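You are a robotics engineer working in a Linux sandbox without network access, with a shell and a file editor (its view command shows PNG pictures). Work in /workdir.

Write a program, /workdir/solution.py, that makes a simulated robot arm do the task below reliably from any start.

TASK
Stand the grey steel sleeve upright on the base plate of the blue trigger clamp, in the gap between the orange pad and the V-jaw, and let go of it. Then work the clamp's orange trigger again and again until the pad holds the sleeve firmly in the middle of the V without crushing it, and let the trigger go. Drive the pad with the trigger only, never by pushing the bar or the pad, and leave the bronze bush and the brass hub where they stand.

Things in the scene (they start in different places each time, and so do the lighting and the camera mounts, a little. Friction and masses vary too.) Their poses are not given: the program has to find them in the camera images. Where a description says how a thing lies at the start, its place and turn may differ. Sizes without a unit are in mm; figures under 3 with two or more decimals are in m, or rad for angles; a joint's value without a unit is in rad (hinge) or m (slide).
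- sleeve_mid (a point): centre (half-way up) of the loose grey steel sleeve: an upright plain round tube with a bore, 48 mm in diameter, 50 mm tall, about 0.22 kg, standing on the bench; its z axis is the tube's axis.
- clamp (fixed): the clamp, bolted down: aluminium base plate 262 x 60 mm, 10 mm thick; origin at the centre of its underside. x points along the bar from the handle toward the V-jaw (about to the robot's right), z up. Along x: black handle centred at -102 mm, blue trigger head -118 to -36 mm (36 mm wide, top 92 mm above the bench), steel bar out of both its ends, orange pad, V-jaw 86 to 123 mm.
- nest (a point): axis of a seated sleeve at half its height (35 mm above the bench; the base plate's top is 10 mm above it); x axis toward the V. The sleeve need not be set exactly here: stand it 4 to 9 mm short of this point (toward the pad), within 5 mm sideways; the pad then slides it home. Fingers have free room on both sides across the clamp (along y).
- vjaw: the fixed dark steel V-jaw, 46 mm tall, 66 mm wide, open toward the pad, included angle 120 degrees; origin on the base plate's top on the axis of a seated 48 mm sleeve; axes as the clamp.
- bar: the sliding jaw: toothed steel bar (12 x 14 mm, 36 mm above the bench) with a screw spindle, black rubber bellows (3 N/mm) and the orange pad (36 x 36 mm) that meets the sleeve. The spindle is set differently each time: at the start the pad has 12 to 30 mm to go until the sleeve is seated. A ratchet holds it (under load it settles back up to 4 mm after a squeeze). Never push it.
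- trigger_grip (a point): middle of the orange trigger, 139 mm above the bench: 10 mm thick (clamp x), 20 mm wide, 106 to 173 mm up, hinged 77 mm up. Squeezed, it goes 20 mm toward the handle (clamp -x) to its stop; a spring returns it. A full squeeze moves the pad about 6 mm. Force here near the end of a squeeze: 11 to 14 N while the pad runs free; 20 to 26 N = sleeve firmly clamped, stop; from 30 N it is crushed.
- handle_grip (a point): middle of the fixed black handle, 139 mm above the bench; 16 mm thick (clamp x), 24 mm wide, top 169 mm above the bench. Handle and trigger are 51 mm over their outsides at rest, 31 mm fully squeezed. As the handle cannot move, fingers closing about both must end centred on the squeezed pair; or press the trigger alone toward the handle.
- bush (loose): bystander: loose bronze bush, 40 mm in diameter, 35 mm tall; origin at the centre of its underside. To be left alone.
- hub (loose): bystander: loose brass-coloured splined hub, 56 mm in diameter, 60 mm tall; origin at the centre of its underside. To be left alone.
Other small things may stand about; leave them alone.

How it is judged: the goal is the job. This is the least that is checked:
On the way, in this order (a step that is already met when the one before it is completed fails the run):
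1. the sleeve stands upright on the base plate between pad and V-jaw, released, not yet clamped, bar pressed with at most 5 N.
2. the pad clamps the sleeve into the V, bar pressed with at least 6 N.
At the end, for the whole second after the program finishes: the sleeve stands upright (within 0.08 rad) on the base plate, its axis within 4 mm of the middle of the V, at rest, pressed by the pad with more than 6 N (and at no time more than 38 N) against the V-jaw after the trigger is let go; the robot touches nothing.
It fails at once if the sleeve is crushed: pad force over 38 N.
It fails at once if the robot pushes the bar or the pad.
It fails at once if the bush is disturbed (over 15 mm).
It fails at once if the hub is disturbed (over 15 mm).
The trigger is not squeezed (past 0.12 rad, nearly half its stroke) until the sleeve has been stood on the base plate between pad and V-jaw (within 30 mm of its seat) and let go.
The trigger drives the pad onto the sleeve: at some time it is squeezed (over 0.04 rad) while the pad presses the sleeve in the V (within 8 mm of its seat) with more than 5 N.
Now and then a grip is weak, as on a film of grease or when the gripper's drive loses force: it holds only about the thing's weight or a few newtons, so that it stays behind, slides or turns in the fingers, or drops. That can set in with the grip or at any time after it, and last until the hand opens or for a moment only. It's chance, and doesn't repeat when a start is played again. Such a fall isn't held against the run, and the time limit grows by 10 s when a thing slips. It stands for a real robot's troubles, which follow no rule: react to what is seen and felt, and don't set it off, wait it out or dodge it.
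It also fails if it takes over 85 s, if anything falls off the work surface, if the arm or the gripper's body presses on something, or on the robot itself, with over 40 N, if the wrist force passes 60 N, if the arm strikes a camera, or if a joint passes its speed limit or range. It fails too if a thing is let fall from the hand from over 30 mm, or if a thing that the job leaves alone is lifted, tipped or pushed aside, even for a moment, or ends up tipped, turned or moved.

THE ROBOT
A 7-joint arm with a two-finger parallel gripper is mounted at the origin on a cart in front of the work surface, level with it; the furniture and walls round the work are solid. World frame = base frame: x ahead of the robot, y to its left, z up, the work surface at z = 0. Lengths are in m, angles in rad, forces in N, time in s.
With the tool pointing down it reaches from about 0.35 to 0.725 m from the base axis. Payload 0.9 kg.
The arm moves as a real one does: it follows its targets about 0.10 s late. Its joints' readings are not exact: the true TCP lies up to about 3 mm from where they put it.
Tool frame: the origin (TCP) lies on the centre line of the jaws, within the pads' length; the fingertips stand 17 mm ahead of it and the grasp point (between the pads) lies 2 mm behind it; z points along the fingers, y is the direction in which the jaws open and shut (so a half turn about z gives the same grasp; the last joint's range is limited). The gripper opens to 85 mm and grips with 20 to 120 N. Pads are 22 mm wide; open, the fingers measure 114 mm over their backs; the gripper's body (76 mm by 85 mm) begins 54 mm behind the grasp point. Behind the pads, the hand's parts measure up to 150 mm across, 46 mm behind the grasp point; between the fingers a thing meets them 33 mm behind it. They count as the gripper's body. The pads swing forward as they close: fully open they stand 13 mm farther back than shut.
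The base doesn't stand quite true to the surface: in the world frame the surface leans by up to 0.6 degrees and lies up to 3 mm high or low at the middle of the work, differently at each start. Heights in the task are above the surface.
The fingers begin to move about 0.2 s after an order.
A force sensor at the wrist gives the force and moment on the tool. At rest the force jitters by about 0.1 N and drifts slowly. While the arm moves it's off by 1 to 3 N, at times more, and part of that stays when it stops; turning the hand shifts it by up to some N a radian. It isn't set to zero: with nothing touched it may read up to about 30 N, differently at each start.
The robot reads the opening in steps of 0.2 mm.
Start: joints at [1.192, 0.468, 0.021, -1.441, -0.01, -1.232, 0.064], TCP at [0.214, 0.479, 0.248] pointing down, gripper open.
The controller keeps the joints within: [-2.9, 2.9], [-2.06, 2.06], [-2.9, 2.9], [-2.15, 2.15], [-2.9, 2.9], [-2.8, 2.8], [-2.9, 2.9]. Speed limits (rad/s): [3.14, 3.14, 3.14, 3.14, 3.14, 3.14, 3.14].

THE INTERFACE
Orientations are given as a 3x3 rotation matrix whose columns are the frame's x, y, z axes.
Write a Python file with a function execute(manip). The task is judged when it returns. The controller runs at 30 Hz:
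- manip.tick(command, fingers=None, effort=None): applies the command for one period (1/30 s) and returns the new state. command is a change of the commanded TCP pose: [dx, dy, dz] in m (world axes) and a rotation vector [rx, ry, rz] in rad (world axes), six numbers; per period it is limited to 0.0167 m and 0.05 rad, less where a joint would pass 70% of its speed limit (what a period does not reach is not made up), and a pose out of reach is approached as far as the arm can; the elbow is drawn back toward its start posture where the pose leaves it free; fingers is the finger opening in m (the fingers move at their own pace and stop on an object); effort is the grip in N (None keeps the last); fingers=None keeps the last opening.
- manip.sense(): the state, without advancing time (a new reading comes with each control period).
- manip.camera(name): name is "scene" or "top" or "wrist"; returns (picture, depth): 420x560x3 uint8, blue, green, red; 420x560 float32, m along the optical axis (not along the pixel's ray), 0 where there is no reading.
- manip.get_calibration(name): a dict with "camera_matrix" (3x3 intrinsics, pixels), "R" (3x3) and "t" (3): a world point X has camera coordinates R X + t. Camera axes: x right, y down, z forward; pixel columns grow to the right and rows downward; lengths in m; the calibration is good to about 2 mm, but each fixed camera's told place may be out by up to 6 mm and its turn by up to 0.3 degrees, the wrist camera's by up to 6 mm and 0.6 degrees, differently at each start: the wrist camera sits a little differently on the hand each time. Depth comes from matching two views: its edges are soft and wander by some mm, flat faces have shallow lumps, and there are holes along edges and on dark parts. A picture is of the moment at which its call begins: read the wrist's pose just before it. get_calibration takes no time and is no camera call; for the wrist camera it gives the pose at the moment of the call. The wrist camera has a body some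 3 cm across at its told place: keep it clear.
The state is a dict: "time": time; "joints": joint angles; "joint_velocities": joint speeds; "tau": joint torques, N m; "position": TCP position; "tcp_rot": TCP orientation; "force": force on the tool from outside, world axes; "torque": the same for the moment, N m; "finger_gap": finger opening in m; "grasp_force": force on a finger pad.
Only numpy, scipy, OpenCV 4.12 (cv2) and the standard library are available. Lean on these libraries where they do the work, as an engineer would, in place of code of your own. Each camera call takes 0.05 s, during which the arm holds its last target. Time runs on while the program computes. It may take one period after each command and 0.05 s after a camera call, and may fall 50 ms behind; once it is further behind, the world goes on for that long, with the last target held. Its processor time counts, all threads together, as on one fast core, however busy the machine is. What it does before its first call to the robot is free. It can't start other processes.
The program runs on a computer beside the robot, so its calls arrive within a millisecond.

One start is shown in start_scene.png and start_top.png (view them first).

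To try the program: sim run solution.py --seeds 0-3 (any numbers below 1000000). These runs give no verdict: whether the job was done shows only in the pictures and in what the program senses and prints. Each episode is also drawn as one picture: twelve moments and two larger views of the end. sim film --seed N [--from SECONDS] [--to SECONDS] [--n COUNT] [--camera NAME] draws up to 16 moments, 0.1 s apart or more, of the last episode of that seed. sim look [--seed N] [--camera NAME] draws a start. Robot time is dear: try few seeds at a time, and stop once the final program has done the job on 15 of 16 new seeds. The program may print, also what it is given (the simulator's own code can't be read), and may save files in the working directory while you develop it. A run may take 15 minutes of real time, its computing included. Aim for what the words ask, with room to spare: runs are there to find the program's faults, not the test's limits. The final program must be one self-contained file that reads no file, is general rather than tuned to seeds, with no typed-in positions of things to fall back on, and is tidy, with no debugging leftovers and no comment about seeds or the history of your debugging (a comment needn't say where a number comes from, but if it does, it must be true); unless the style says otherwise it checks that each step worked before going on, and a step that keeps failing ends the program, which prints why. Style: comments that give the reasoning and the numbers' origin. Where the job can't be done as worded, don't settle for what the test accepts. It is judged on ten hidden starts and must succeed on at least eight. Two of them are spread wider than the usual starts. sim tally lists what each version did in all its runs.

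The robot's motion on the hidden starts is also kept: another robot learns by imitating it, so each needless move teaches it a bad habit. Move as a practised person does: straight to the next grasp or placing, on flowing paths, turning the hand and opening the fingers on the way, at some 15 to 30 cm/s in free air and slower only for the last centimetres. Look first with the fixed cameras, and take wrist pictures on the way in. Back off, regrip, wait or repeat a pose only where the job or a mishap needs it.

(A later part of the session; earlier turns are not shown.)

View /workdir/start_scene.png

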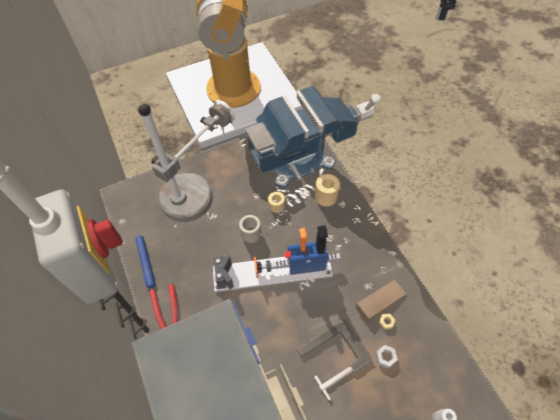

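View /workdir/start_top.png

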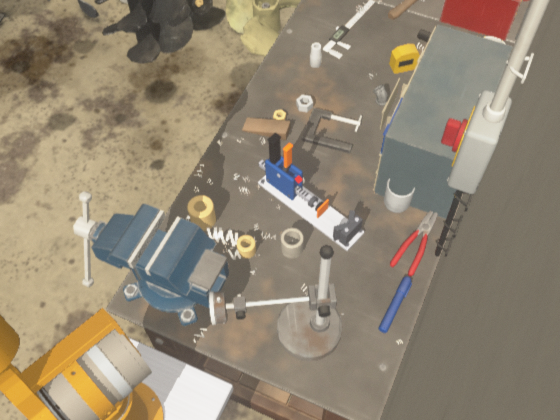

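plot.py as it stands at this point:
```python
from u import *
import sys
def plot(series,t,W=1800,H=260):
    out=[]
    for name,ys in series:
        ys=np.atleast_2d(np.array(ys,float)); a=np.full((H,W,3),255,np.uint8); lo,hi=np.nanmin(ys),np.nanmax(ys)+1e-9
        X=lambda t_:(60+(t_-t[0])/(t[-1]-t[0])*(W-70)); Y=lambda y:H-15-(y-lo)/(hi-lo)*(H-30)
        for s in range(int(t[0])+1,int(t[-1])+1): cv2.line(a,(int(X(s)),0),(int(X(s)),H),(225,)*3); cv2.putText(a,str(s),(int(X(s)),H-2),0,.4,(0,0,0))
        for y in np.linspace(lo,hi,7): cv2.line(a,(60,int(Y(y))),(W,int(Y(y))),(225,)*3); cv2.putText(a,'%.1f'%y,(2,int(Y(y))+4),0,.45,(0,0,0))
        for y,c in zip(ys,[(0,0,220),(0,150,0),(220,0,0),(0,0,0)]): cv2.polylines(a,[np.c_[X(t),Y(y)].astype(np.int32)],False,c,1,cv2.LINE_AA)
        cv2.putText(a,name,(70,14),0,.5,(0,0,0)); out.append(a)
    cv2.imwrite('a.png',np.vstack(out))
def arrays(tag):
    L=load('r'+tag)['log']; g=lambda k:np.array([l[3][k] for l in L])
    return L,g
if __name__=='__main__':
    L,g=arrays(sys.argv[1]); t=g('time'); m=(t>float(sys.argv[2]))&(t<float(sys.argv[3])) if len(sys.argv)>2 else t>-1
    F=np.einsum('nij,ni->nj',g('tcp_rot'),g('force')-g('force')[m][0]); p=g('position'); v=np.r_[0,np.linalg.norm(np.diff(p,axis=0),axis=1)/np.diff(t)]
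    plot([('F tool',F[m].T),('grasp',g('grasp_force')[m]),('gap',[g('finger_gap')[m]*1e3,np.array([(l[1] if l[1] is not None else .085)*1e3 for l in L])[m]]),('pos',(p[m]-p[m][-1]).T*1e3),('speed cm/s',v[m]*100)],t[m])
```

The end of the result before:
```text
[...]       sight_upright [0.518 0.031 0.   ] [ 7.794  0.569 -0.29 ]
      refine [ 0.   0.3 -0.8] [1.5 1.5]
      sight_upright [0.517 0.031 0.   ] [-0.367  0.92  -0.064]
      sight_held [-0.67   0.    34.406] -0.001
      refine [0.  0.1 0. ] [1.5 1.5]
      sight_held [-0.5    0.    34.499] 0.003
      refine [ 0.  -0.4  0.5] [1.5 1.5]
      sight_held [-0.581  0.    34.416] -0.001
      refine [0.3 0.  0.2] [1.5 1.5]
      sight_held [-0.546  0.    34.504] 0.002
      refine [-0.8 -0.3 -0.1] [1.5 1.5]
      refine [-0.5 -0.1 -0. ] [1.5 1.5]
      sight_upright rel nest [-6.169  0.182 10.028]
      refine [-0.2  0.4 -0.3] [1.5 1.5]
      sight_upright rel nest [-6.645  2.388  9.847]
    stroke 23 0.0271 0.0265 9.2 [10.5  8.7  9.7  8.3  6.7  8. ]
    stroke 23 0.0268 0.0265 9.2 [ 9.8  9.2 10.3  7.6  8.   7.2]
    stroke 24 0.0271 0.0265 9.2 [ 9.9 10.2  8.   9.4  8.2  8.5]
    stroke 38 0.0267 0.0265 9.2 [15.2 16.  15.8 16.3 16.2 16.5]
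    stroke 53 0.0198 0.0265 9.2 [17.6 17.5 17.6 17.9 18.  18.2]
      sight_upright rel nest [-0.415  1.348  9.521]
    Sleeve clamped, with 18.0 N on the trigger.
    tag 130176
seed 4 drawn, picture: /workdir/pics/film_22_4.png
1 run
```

```bash
cd /workdir; sim film --seed 4 --from 6.5 --to 17 --n 16 --camera top; python3 plot.py 130176 0 22
```

View /workdir/pics/part_2_4.png

View /workdir/a.png

```text
picture: /workdir/pics/part_2_4.png
```

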